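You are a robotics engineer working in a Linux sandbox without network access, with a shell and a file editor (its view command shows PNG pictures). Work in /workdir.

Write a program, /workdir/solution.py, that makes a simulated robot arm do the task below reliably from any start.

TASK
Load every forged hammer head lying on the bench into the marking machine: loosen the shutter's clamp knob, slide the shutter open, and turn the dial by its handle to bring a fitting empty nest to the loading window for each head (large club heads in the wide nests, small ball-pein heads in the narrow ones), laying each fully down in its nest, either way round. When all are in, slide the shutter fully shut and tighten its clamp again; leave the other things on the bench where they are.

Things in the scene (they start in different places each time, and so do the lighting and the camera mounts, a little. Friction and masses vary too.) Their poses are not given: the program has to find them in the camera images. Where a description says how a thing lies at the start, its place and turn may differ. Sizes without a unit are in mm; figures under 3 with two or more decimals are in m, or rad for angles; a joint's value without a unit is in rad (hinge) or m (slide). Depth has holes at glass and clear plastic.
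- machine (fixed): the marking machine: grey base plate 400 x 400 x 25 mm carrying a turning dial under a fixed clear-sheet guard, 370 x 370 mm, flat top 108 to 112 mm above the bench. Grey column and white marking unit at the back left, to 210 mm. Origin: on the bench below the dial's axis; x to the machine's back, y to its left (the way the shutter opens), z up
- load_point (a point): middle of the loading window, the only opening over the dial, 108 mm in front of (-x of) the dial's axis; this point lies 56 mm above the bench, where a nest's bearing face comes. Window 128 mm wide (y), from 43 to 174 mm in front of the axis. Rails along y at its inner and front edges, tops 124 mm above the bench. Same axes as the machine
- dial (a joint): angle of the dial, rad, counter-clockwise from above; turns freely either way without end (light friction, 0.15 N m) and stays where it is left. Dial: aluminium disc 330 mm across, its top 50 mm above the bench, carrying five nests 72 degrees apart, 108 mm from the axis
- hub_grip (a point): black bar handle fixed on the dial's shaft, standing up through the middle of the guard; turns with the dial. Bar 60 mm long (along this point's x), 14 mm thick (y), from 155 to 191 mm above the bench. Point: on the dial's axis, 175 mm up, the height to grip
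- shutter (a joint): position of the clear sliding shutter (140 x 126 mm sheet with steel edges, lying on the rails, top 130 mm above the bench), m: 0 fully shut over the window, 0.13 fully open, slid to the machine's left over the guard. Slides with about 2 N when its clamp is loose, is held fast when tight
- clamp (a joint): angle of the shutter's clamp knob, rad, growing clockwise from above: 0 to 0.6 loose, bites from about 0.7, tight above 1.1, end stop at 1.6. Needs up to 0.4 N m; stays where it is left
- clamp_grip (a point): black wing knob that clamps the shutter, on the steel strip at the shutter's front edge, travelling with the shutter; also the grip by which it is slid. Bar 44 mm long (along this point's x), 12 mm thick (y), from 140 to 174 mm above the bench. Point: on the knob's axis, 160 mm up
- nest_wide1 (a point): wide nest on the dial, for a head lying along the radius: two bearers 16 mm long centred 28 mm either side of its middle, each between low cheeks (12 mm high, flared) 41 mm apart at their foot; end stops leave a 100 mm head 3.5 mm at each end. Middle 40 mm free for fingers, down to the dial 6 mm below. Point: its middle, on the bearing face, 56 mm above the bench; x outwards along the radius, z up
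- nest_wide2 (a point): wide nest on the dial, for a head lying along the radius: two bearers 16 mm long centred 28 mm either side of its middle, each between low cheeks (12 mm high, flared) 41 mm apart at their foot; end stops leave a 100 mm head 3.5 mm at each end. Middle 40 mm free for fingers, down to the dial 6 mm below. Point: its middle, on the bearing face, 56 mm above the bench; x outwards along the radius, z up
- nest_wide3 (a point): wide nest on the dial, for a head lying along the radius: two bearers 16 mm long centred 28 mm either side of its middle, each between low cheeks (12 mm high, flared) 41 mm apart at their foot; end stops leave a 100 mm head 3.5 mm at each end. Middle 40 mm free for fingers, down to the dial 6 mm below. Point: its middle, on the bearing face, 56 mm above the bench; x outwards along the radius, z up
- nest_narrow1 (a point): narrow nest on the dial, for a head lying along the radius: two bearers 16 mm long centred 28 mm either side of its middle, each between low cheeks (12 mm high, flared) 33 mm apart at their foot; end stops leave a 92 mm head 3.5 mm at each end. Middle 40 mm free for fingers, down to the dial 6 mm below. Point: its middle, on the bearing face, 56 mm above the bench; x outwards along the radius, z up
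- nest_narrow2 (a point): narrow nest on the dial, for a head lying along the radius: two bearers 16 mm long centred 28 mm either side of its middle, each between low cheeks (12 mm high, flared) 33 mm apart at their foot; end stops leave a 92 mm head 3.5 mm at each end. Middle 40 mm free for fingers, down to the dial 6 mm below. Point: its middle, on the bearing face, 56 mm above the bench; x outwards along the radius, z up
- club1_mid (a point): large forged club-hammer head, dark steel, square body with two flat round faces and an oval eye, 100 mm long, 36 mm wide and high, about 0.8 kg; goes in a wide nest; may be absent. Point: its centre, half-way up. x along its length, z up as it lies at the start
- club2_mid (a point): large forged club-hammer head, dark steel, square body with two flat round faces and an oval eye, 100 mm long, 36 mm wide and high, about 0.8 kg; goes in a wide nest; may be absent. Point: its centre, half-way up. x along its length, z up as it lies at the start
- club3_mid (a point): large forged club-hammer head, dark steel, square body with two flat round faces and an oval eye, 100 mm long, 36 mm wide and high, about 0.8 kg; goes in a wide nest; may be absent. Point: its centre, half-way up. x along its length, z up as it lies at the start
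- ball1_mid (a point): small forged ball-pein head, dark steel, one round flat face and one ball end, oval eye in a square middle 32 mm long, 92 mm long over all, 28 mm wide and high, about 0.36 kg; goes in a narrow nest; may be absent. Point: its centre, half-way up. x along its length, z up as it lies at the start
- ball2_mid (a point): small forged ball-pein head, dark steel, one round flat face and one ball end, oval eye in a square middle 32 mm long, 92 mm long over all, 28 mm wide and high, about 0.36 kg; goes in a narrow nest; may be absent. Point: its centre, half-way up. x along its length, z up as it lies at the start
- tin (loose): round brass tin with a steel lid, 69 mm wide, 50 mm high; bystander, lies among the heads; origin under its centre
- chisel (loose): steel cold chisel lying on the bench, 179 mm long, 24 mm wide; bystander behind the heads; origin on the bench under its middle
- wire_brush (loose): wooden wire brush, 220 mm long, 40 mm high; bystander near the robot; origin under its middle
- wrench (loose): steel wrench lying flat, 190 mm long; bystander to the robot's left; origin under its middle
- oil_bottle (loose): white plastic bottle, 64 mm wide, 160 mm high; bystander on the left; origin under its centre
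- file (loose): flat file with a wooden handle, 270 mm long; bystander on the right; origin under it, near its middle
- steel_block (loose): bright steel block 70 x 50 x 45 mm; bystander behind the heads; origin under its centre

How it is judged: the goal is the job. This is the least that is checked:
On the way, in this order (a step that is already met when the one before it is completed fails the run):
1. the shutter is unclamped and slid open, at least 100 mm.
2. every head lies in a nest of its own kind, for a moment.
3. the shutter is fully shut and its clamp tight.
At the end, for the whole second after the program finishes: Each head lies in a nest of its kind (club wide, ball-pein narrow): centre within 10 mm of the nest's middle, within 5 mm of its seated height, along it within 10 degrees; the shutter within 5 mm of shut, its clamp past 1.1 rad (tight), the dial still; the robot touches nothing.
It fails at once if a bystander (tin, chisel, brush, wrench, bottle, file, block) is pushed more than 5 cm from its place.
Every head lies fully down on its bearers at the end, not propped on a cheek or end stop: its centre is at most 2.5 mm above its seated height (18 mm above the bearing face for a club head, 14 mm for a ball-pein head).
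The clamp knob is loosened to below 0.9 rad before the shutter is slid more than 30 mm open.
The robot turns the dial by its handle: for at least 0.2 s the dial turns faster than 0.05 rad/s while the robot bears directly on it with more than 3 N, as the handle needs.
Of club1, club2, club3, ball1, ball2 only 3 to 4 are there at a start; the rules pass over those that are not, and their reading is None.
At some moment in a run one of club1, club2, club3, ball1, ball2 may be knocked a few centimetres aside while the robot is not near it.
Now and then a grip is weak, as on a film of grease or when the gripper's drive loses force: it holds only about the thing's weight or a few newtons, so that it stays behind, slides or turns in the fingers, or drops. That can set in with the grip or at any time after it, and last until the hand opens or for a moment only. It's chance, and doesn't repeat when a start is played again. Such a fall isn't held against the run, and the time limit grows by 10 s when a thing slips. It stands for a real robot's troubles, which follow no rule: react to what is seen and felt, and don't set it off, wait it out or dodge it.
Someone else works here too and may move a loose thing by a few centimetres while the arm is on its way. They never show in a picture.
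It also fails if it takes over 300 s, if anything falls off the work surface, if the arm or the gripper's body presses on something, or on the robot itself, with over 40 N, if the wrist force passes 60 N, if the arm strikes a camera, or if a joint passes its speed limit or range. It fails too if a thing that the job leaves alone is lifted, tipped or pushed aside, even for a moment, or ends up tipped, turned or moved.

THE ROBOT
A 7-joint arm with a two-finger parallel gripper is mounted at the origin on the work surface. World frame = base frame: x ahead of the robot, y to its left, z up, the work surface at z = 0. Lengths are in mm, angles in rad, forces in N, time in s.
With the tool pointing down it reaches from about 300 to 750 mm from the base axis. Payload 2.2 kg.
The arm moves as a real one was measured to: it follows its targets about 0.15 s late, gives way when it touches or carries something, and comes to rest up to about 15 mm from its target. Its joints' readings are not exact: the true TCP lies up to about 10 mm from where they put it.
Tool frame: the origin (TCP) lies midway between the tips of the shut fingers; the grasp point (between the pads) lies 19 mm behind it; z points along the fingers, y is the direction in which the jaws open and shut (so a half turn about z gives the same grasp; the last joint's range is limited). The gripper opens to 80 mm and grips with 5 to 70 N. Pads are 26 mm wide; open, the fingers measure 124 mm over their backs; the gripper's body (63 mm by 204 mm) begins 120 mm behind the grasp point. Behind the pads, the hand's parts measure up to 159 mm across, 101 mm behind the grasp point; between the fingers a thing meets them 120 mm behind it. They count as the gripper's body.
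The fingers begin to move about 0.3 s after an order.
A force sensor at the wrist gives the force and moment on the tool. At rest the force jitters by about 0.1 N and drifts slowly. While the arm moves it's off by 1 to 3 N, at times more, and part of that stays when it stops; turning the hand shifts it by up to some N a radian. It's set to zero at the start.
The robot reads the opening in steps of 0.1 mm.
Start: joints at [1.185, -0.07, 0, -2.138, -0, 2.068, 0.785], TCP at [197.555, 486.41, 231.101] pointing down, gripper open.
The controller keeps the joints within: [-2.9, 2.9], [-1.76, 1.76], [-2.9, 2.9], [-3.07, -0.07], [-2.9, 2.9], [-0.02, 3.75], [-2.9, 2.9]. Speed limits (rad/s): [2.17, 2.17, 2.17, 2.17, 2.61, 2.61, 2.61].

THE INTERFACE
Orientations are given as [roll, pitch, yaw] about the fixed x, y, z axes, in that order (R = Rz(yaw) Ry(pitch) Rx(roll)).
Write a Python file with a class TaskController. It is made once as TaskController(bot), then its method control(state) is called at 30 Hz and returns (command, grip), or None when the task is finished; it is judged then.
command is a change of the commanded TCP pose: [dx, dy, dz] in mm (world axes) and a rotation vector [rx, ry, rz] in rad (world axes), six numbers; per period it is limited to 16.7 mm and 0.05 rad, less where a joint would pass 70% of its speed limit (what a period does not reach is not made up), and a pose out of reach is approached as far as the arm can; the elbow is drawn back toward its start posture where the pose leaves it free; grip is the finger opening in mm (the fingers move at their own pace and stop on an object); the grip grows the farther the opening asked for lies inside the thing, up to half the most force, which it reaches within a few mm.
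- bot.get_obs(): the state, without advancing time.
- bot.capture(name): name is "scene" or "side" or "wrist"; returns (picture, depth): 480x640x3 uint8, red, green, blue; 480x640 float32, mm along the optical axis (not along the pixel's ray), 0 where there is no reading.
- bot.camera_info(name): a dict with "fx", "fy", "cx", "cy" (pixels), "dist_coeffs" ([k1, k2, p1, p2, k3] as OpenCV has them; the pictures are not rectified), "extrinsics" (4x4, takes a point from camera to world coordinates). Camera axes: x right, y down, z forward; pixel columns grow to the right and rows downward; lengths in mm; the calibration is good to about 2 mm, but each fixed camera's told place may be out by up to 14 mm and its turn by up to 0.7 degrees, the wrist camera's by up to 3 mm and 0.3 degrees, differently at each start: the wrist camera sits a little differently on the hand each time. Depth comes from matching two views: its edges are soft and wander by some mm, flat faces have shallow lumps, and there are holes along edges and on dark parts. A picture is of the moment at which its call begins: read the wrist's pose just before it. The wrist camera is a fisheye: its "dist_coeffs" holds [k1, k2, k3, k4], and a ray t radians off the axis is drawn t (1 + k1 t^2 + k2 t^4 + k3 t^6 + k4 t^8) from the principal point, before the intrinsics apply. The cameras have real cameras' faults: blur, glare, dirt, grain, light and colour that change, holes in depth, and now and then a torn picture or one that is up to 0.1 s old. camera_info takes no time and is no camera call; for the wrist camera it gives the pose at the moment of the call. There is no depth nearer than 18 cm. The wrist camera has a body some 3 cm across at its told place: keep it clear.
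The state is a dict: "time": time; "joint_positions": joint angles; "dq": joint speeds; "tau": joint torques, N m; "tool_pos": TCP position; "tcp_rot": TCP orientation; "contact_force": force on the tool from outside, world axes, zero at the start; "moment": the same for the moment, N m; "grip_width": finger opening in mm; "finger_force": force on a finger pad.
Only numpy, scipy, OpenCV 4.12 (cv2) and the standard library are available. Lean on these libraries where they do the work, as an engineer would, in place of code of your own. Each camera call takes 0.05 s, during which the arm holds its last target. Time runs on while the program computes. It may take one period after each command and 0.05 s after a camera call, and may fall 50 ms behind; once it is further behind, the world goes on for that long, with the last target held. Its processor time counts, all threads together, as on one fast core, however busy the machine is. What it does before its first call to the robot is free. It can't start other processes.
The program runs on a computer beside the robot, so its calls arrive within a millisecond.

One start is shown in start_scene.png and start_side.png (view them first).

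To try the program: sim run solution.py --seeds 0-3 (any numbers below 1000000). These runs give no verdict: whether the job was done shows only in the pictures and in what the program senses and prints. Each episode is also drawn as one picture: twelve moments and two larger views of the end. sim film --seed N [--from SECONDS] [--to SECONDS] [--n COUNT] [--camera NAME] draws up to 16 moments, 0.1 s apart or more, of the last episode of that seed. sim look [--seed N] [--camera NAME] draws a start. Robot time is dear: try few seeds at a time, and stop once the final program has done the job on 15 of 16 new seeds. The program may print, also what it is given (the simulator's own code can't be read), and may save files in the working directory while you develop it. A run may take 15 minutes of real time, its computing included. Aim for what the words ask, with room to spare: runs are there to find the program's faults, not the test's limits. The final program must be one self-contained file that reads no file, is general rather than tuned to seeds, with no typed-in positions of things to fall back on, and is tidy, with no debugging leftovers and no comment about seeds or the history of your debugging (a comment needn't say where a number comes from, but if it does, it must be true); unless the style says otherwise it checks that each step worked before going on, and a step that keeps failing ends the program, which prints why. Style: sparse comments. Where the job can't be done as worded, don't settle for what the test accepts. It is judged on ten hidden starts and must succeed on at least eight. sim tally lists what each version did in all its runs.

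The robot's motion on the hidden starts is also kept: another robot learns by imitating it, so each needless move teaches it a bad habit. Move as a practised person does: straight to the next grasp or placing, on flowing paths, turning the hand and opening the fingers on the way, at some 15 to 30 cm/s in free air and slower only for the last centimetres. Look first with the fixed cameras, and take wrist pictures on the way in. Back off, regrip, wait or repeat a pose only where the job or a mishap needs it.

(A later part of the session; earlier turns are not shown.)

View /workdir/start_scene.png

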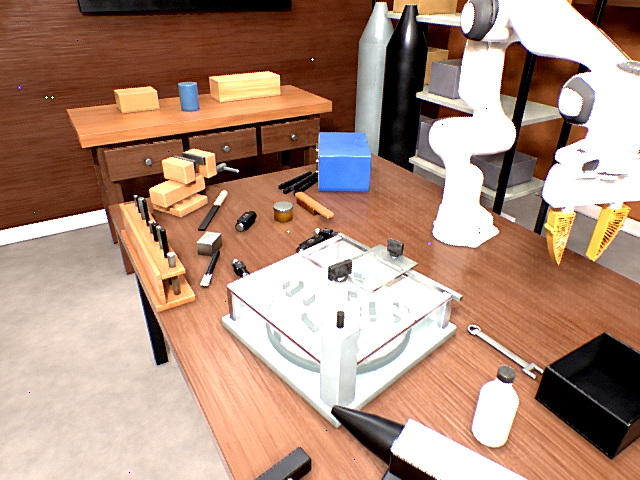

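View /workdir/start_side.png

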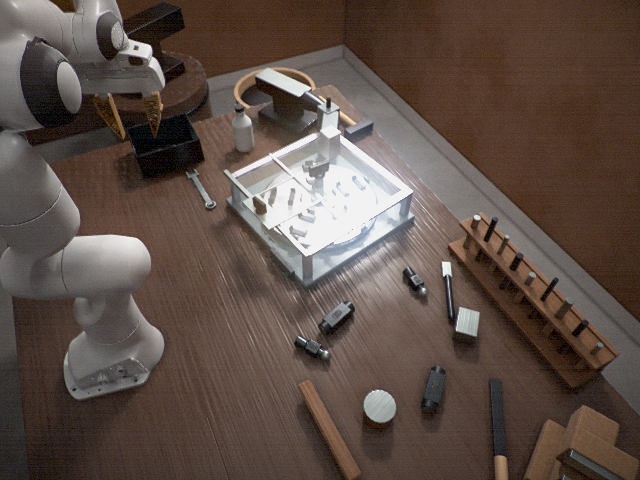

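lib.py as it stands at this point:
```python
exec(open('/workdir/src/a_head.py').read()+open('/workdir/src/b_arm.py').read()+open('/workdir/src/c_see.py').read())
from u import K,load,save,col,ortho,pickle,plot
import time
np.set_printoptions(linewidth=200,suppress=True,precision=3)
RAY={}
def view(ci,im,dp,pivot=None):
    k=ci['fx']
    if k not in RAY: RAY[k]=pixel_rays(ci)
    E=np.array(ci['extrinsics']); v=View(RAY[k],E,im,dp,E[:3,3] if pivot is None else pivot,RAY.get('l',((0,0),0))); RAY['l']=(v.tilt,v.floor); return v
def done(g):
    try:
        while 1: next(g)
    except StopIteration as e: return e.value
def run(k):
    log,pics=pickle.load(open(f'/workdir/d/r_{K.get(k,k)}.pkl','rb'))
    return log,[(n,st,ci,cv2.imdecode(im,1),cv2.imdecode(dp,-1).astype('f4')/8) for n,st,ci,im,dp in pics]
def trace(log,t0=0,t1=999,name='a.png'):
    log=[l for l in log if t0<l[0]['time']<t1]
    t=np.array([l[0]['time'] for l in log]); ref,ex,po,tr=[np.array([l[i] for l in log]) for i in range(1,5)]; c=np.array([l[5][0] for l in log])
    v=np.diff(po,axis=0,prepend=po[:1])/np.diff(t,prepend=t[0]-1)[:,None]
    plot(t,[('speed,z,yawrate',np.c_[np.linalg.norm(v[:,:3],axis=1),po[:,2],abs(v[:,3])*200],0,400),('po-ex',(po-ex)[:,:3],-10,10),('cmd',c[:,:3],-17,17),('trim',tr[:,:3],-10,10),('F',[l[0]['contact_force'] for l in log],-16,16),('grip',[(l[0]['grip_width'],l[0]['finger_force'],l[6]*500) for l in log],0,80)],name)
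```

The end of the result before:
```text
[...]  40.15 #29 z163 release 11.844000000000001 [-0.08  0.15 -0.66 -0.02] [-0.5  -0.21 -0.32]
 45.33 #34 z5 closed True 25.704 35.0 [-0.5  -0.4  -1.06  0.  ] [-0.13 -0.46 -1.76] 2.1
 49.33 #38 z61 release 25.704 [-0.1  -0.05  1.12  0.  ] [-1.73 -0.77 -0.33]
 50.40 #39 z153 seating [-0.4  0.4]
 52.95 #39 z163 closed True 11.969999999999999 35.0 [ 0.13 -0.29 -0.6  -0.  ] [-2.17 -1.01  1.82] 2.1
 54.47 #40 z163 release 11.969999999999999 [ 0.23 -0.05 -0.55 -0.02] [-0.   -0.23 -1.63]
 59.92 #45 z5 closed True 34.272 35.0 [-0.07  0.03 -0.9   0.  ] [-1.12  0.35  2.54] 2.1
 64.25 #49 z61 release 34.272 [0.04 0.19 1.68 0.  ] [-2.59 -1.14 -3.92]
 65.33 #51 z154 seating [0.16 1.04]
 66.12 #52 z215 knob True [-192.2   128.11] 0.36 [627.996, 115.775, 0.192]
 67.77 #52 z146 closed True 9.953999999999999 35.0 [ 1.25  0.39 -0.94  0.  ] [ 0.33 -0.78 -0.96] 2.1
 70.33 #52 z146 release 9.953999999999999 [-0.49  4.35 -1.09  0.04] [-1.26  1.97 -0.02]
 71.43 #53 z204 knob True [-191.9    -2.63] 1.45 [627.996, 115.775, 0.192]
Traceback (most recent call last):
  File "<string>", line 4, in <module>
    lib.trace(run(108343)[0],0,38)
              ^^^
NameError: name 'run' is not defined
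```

```bash
cd /workdir && head -8 fin.py; python3 - <<'E'
exec(open('/workdir/fin.py').read().split('\n')[0])
import lib, pickle
log=pickle.load(open('/workdir/d/r_108343.pkl','rb'))[0]
lib.trace(log,0,38)
E
```

View /workdir/pics/a.png

```text
from lib import *
from m1 import mortho
import sys,re
T=[]
for k in map(int,sys.argv[1:]):
    log,pics=run(k); L=open(f'd/r_{K.get(k,k)}.txt').read().split('\n')
    kn=[l for l in L if ' knob ' in l][-1]; M=np.array(eval(kn[kn.rindex('['):])); n=int([l for l in L if ' seating ' in l][-1].split()[1][1:]); print(k,kn[:60])
    t=mortho(pics[n][2],pics[n][3],M,72,175,.75); g=cv2.cvtColor(t,cv2.COLOR_RGB2GRAY); t=np.dstack([cv2.createCLAHE(3,(4,4)).apply(g)]*3); cv2.putText(t,str(k),(5,25),0,.9,(255,0,0),2); T.append(t)
```

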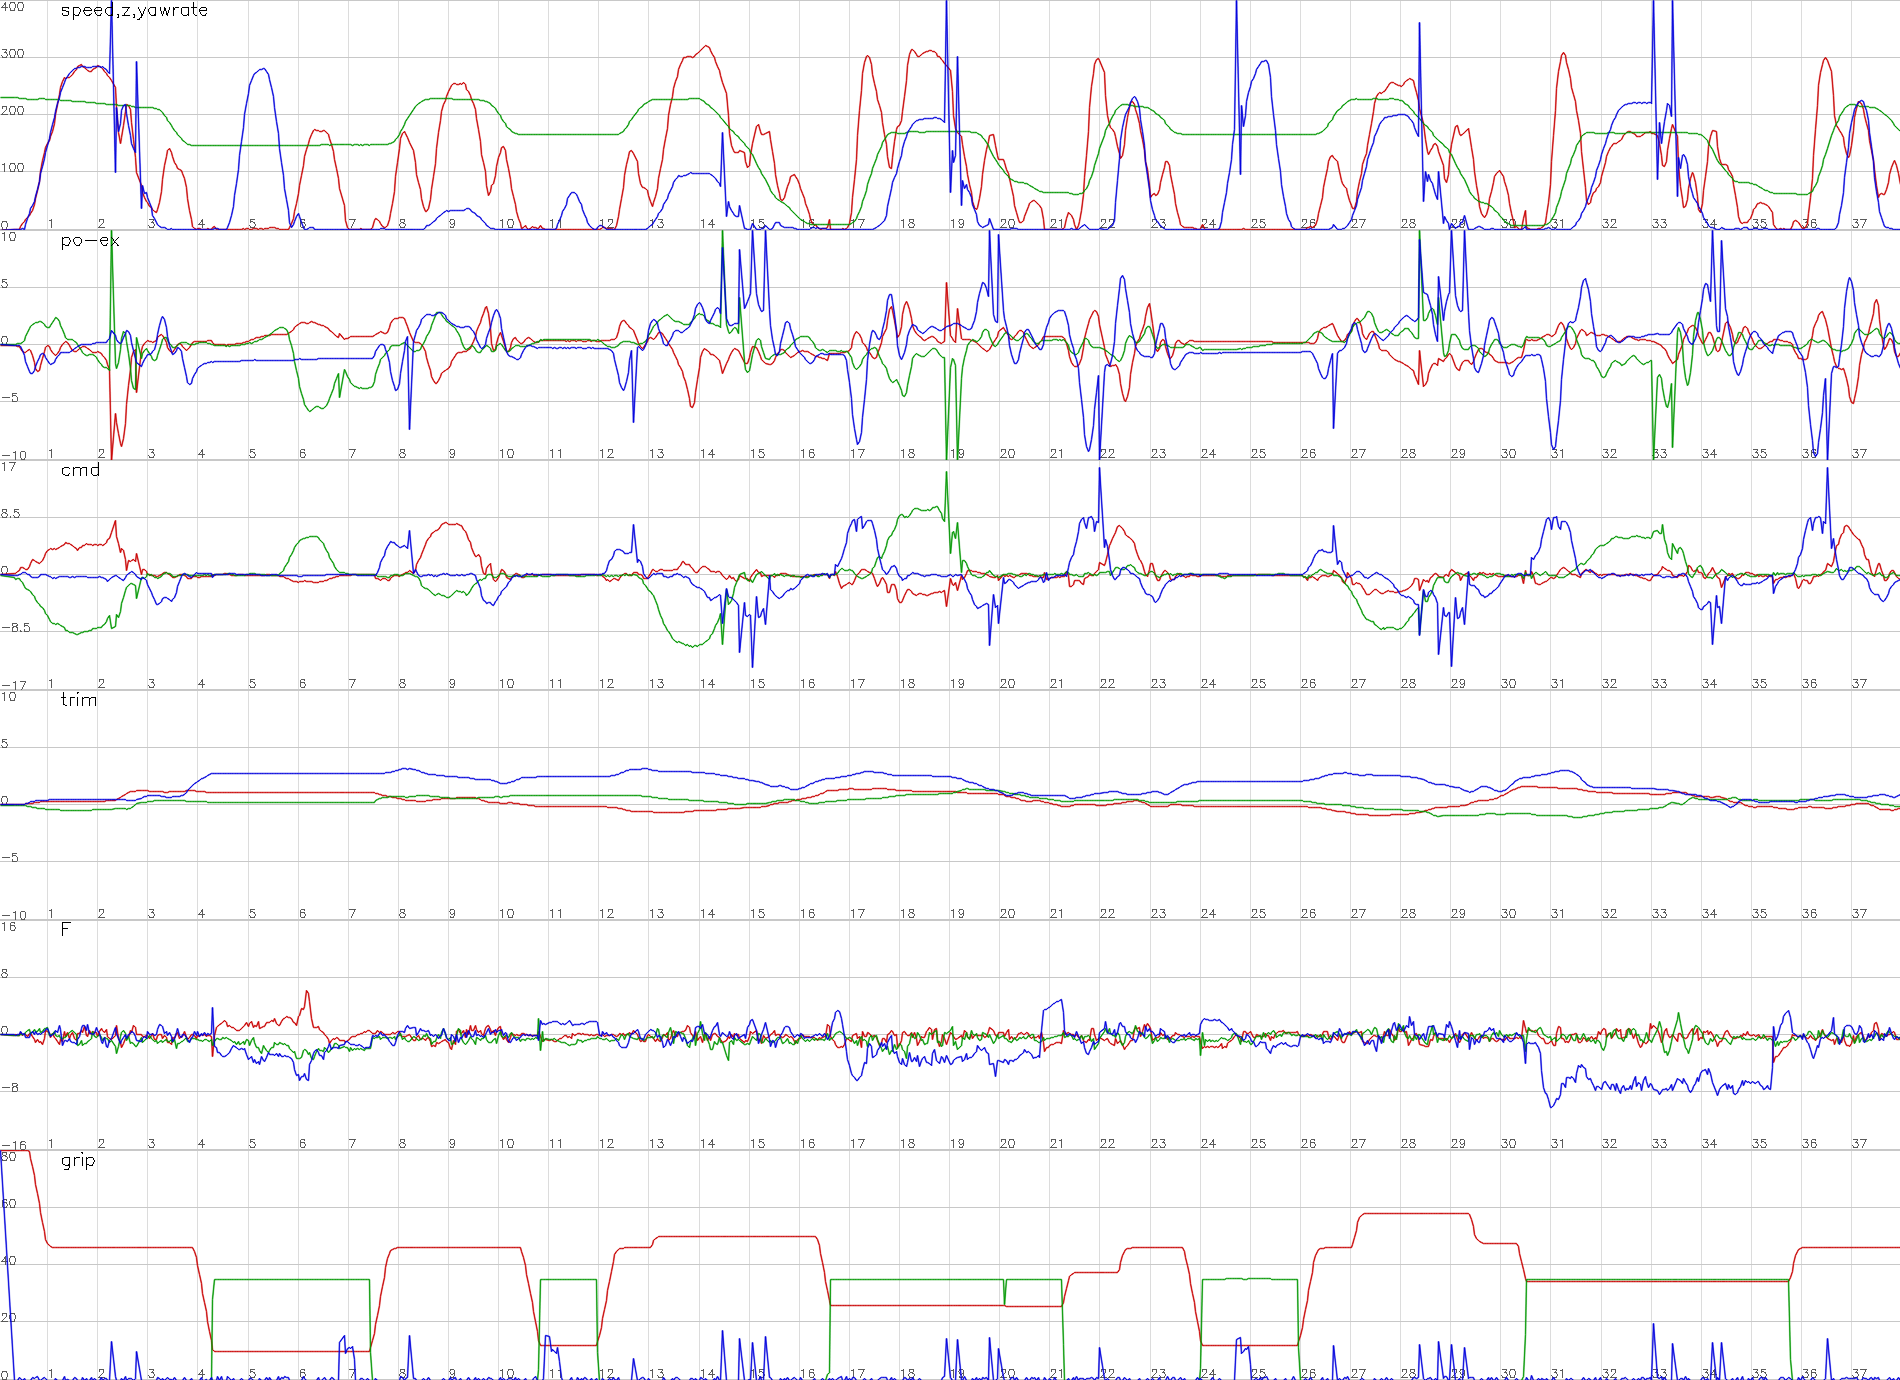

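```bash
cd /workdir && md5sum solution.py && time sim run solution.py --seeds 100-107
```

```text
373609edd8e32d13904921be2610d5b9  solution.py
seed 100: ran (75.19 s, 0.16 s of it while the program computed)
  peaks (forces smoothed over 0.04 s; joint_speed as a share of its limit): {'wrist_N': 10.69, 'joint_speed': 0.56}; upsets: ['ball2 knocked at 8.7 s']
  printed:
    Done: 4 heads loaded, shutter shut and clamped.
seed 101: ran (58.36 s, 0.14 s of it while the program computed)
  peaks (forces smoothed over 0.04 s; joint_speed as a share of its limit): {'wrist_N': 12.53, 'joint_speed': 0.56}; upsets: ['club1 knocked at 32.5 s']
  printed:
    Done: 3 heads loaded, shutter shut and clamped.
seed 102: ran (77.61 s, 0.14 s of it while the program computed)
  peaks (forces smoothed over 0.04 s; joint_speed as a share of its limit): {'wrist_N': 10.86, 'joint_speed': 0.56}; upsets: ['club3 knocked at 11.6 s', 'club1 was moved 26 mm at 29.9 s']
  printed:
    Done: 4 heads loaded, shutter shut and clamped.
seed 103: ran (75.63 s, 0.18 s of it while the program computed)
  peaks (forces smoothed over 0.04 s; joint_speed as a share of its limit): {'wrist_N': 12.59, 'joint_speed': 0.56}; upsets: ['club1 was moved 18 mm at 13.6 s', 'club3 knocked at 25.0 s']
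  printed:
    Done: 4 heads loaded, shutter shut and clamped.
seed 104: ran (73.32 s, 0.15 s of it while the program computed)
  peaks (forces smoothed over 0.04 s; joint_speed as a share of its limit): {'wrist_N': 10.27, 'joint_speed': 0.57}; upsets: ['club1 knocked at 31.0 s']
  printed:
    Done: 4 heads loaded, shutter shut and clamped.
seed 105: ran (57.88 s, 0.16 s of it while the program computed)
  peaks (forces smoothed over 0.04 s; joint_speed as a share of its limit): {'wrist_N': 12.04, 'joint_speed': 0.56}; upsets: ['club1 was moved 29 mm at 11.0 s', 'ball1 knocked at 31.1 s']
  printed:
    Done: 3 heads loaded, shutter shut and clamped.
seed 106: ran (78.78 s, 0.15 s of it while the program computed)
  peaks (forces smoothed over 0.04 s; joint_speed as a share of its limit): {'wrist_N': 12.36, 'joint_speed': 0.56}; upsets: ['club2 knocked at 49.4 s']
  printed:
    Done: 4 heads loaded, shutter shut and clamped.
seed 107: ran (60.23 s, 0.14 s of it while the program computed)
  peaks (forces smoothed over 0.04 s; joint_speed as a share of its limit): {'wrist_N': 10.5, 'joint_speed': 0.55}; upsets: ['ball1 knocked at 58.9 s']
  printed:
    Done: 3 heads loaded, shutter shut and clamped.
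seed 100 drawn, picture: /workdir/pics/film_78_100.png
seed 101 drawn, picture: /workdir/pics/film_78_101.png
seed 102 drawn, picture: /workdir/pics/film_78_102.png
seed 103 drawn, picture: /workdir/pics/film_78_103.png
seed 104 drawn, picture: /workdir/pics/film_78_104.png
seed 105 drawn, picture: /workdir/pics/film_78_105.png
seed 106 drawn, picture: /workdir/pics/film_78_106.png
seed 107 drawn, picture: /workdir/pics/film_78_107.png
8 run

real	4m39.355s
user	0m0.034s
sys	0m0.008s
```

```bash
cd /workdir && cat > ends.py <<'E'
import cv2,sys,glob,numpy as np
rows=[]
for s in sys.argv[1:]:
    im=cv2.imread(sorted(glob.glob(f'pics/film_*_{s}.png'))[-1])[675:]
    w=cv2.resize(im[90:300,110:380],None,fx=450/210,fy=450/210,interpolation=cv2.INTER_CUBIC)
    t=np.hstack([w,im[:,600:]]); cv2.putText(t,s,(5,30),0,1,(0,255,255),2); rows.append(t)
cv2.imwrite('pics/a.png',np.vstack([np.hstack(rows[i:i+2]) for i in range(0,len(rows),2)]))
E
python3 ends.py 100 101 102 103; cp pics/a.png pics/b.png; python3 ends.py 104 105 106 107; sim film --seed 107 --from 58.3 --to 61.3 --n 9 --camera wrist
```

View /workdir/pics/b.png

View /workdir/pics/a.png

```text
picture: /workdir/pics/part_2_107.png
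```

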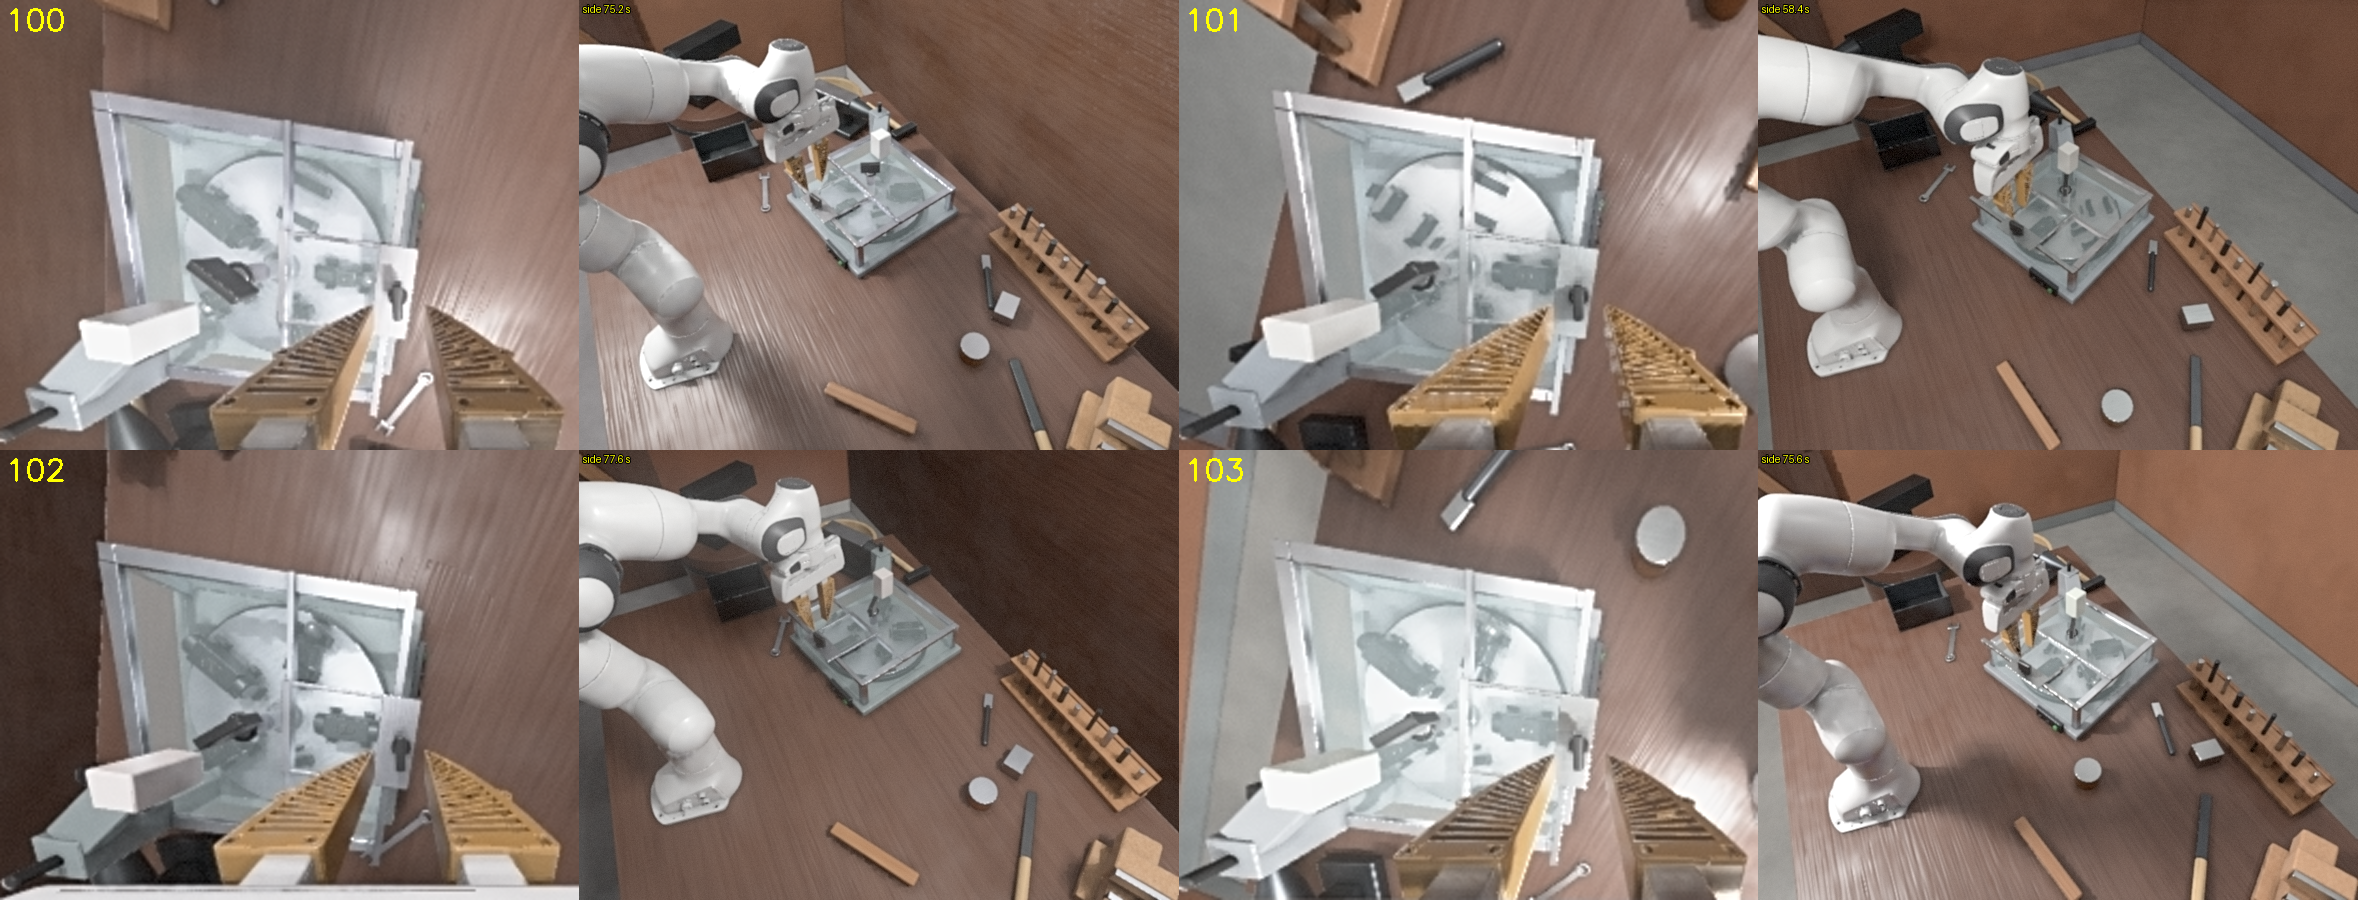

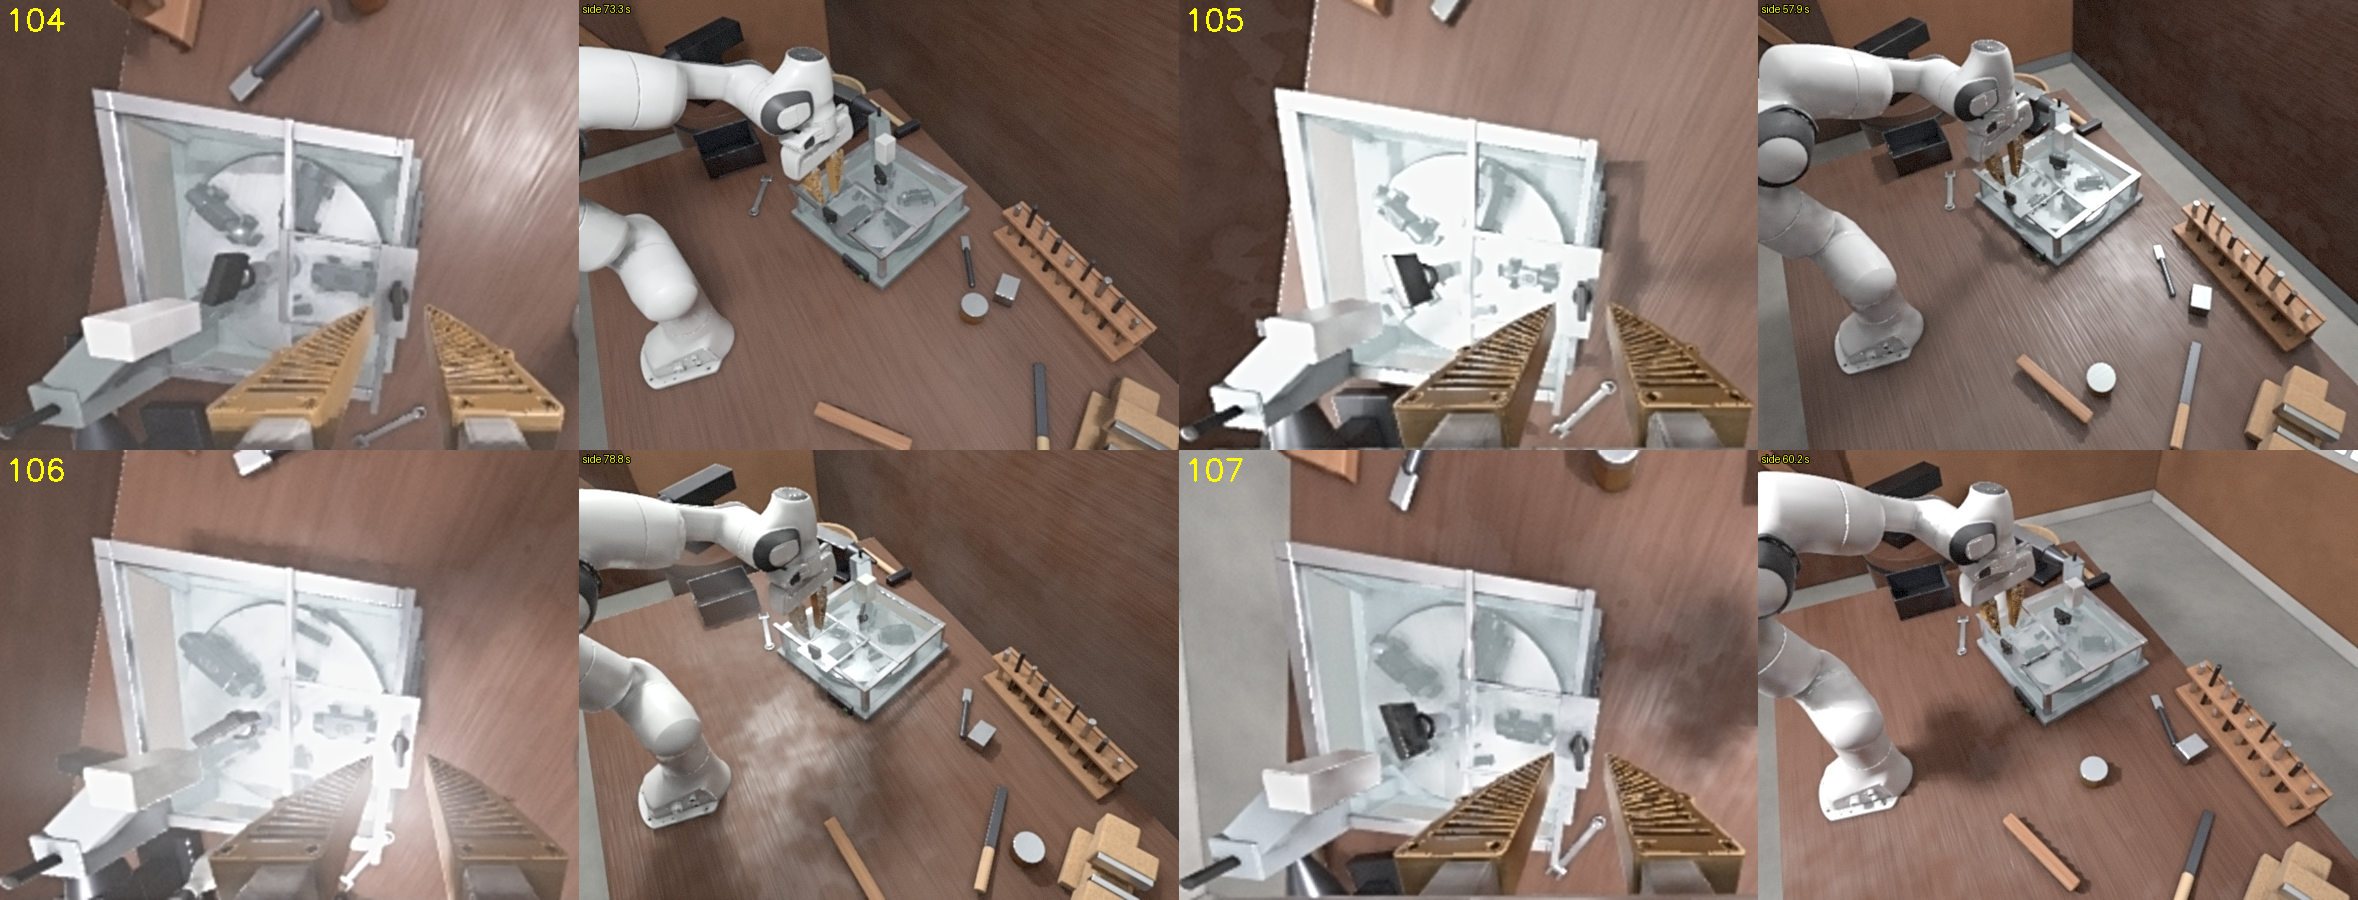

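View /workdir/pics/part_2_107.png

```bash
cd /workdir && sim run solution.py --seeds 108-115
```

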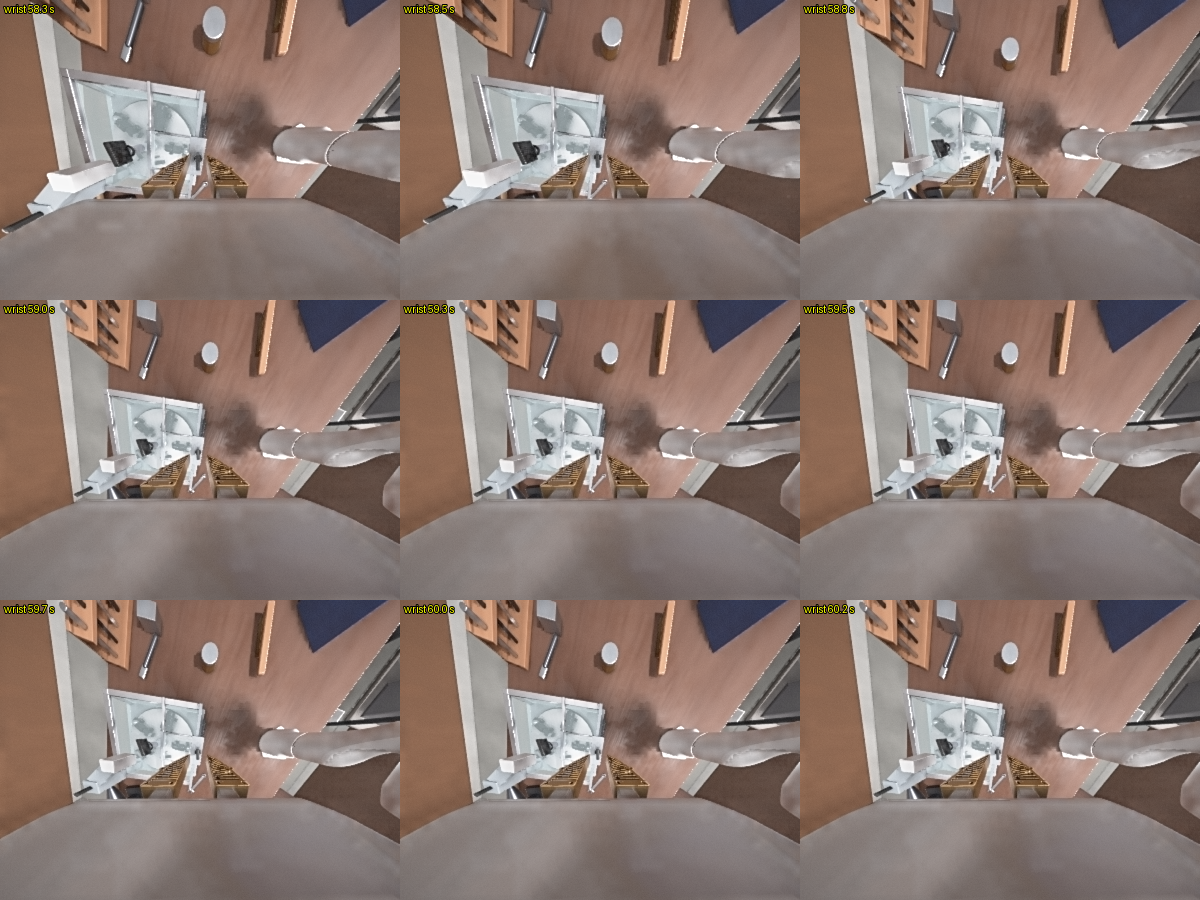

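```text
seed 108: ran (67.63 s, 0.14 s of it while the program computed)
  peaks (forces smoothed over 0.04 s; joint_speed as a share of its limit): {'wrist_N': 9.89, 'joint_speed': 0.56}; upsets: ['club1 was moved 27 mm at 10.6 s', 'club2 knocked at 60.7 s']
  printed:
    14.4 s, loading a club head: the head slipped out of the fingers
    33.6 s, loading a ball-pein head: the head slipped out of the fingers
    Done: 3 heads loaded, shutter shut and clamped.
seed 109: ran (73.18 s, 0.14 s of it while the program computed)
  peaks (forces smoothed over 0.04 s; joint_speed as a share of its limit): {'wrist_N': 11.78, 'joint_speed': 0.55}
  printed:
    Done: 4 heads loaded, shutter shut and clamped.
seed 110: ran (64.3 s, 0.15 s of it while the program computed)
  peaks (forces smoothed over 0.04 s; joint_speed as a share of its limit): {'wrist_N': 11.66, 'joint_speed': 0.57}; upsets: ['club3 knocked at 57.4 s']
  printed:
    Done: 3 heads loaded, shutter shut and clamped.
seed 111: ran (62.0 s, 0.15 s of it while the program computed)
  peaks (forces smoothed over 0.04 s; joint_speed as a share of its limit): {'wrist_N': 10.7, 'joint_speed': 0.56}; upsets: ['club1 knocked at 13.7 s']
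  printed:
    Done: 3 heads loaded, shutter shut and clamped.
seed 112: ran (77.51 s, 0.14 s of it while the program computed)
  peaks (forces smoothed over 0.04 s; joint_speed as a share of its limit): {'wrist_N': 11.51, 'joint_speed': 0.56}; upsets: ['club1 knocked at 57.4 s']
  printed:
    Done: 4 heads loaded, shutter shut and clamped.
seed 113: ran (62.78 s, 0.17 s of it while the program computed)
  peaks (forces smoothed over 0.04 s; joint_speed as a share of its limit): {'wrist_N': 11.9, 'joint_speed': 0.55}
  printed:
    Done: 3 heads loaded, shutter shut and clamped.
seed 114: ran (64.91 s, 0.16 s of it while the program computed)
  peaks (forces smoothed over 0.04 s; joint_speed as a share of its limit): {'wrist_N': 11.96, 'joint_speed': 0.55}; upsets: ['club1 knocked at 9.5 s']
  printed:
    47.0 s, loading a club head: the head slipped out of the fingers
    Done: 3 heads loaded, shutter shut and clamped.
seed 115: ran (72.05 s, 0.15 s of it while the program computed)
  peaks (forces smoothed over 0.04 s; joint_speed as a share of its limit): {'wrist_N': 13.03, 'joint_speed': 0.56}; upsets: ['club1 knocked at 36.9 s']
  printed:
    Done: 4 heads loaded, shutter shut and clamped.
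seed 108 drawn, picture: /workdir/pics/film_86_108.png
seed 109 drawn, picture: /workdir/pics/film_86_109.png
seed 110 drawn, picture: /workdir/pics/film_86_110.png
seed 111 drawn, picture: /workdir/pics/film_86_111.png
seed 112 drawn, picture: /workdir/pics/film_86_112.png
seed 113 drawn, picture: /workdir/pics/film_86_113.png
seed 114 drawn, picture: /workdir/pics/film_86_114.png
seed 115 drawn, picture: /workdir/pics/film_86_115.png
8 run
```

```bash
cd /workdir && python3 ends.py 108 109 110 111; cp pics/a.png pics/b.png; python3 ends.py 112 113 114 115; sim tally | tail -4; md5sum solution.py; grep -n -i -E "seed|debug|open\(|import " solution.py
```

View /workdir/pics/b.png

View /workdir/pics/a.png

```text
version 13, inj.py: 1 runs, on seeds 22; peak wrist force 12 N, highest fall 133 mm, largest shift of a thing to be left alone 0 mm
version 14, dev.py: 7 runs, on seeds 23-29; peak wrist force 13 N, highest fall 0 mm, largest shift of a thing to be left alone 0 mm
version 15, dev.py: 2 runs, on seeds 30-31; peak wrist force 12 N, highest fall 0 mm, largest shift of a thing to be left alone 0 mm
version 16, solution.py as it stands: 16 runs, on seeds 100-115; peak wrist force 13 N, highest fall 0 mm, largest shift of a thing to be left alone 0 mm
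373609edd8e32d13904921be2610d5b9  solution.py
2:from collections import deque
3:from dataclasses import dataclass
4:from itertools import permutations
6:import cv2
7:import numpy as np
8:from scipy.optimize import least_squares
9:from scipy.spatial.transform import Rotation
```

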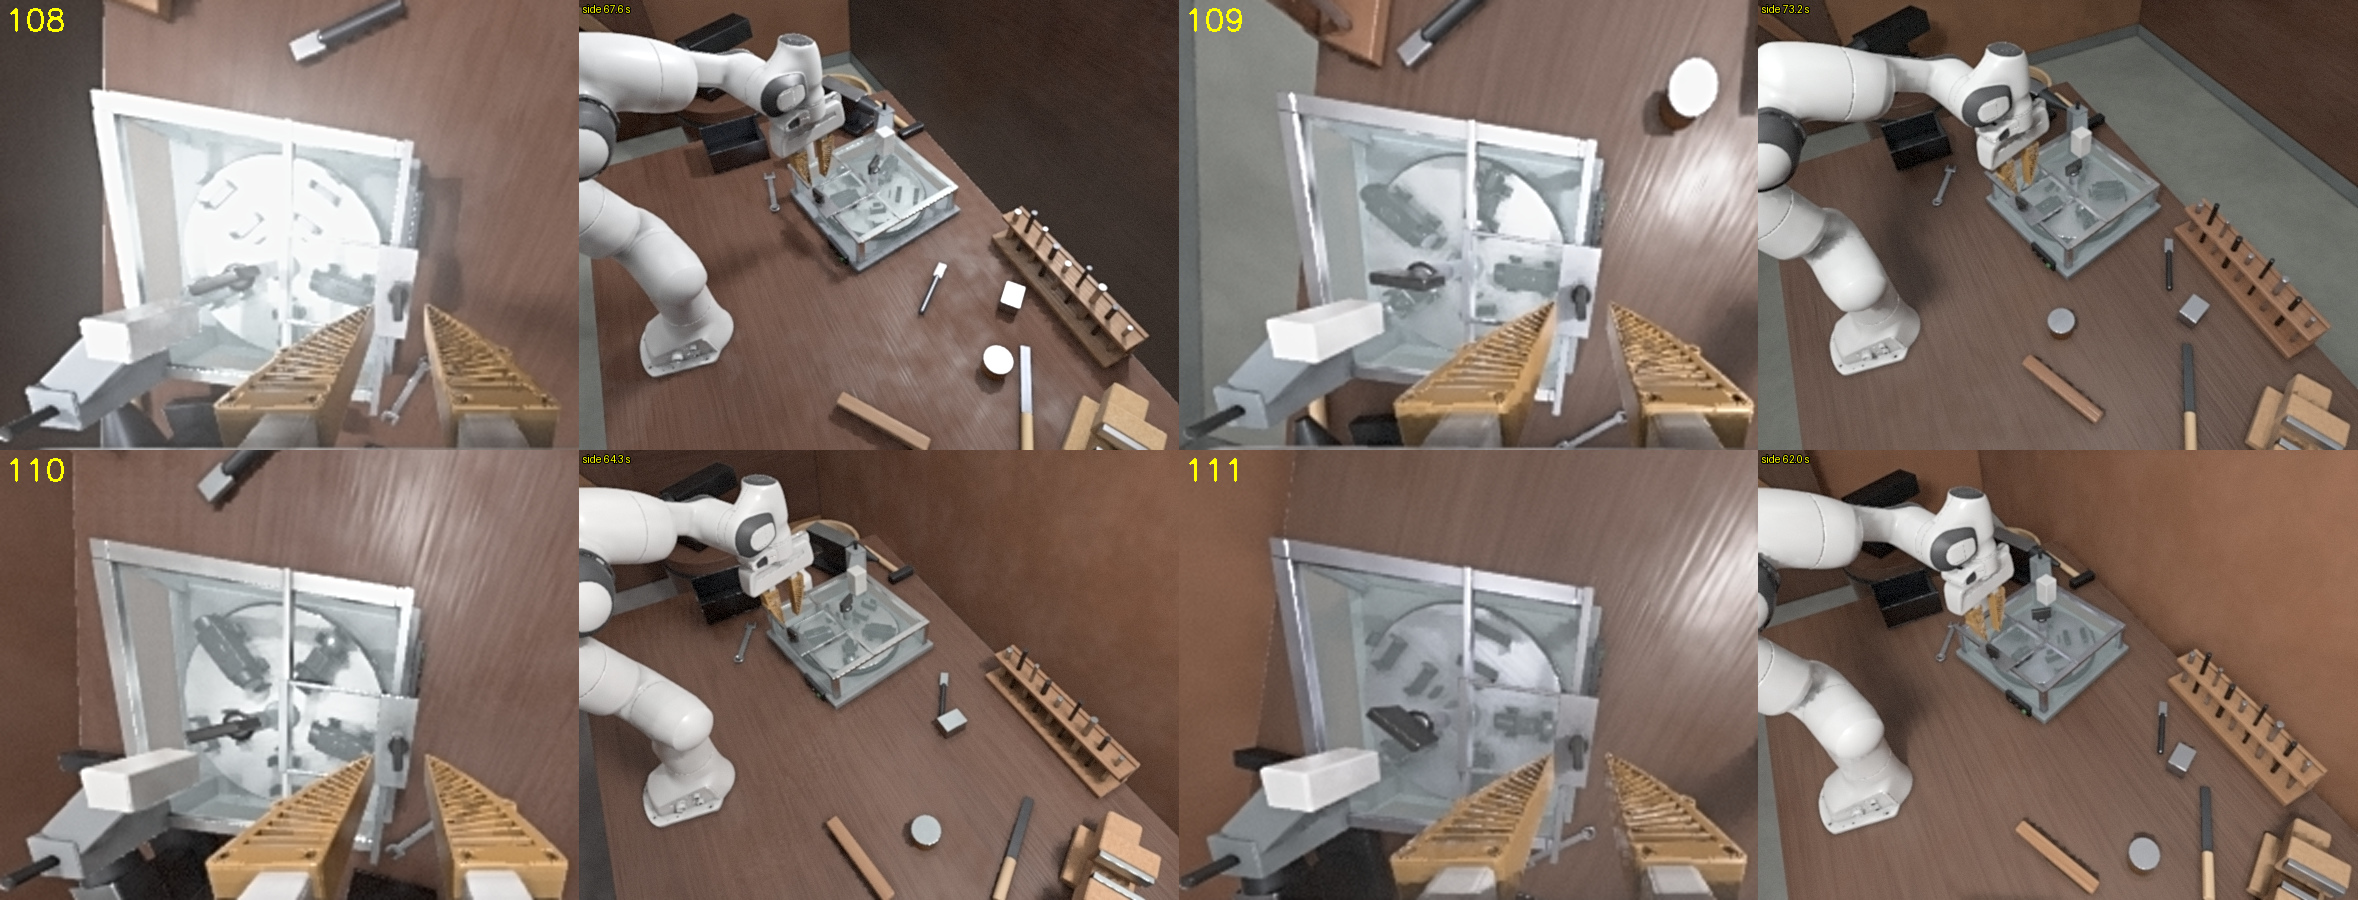

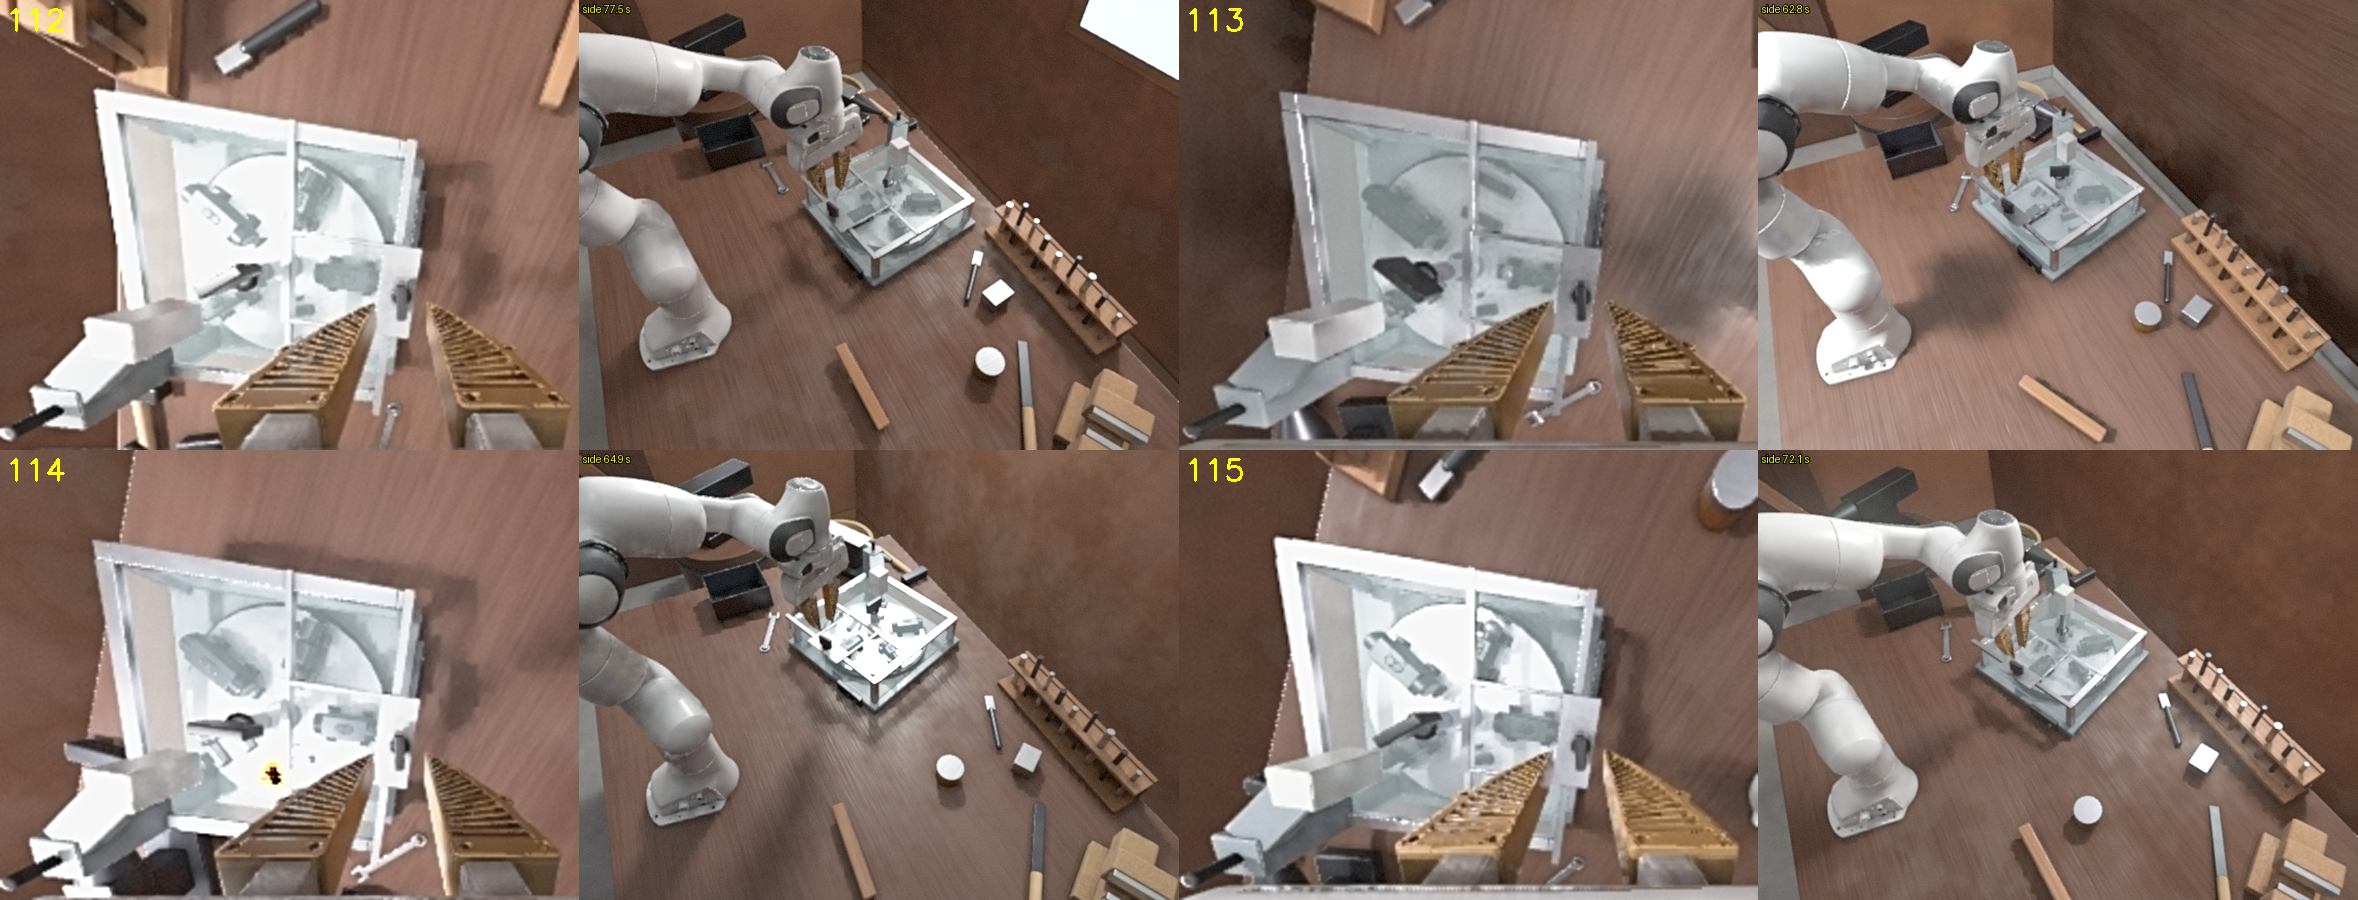

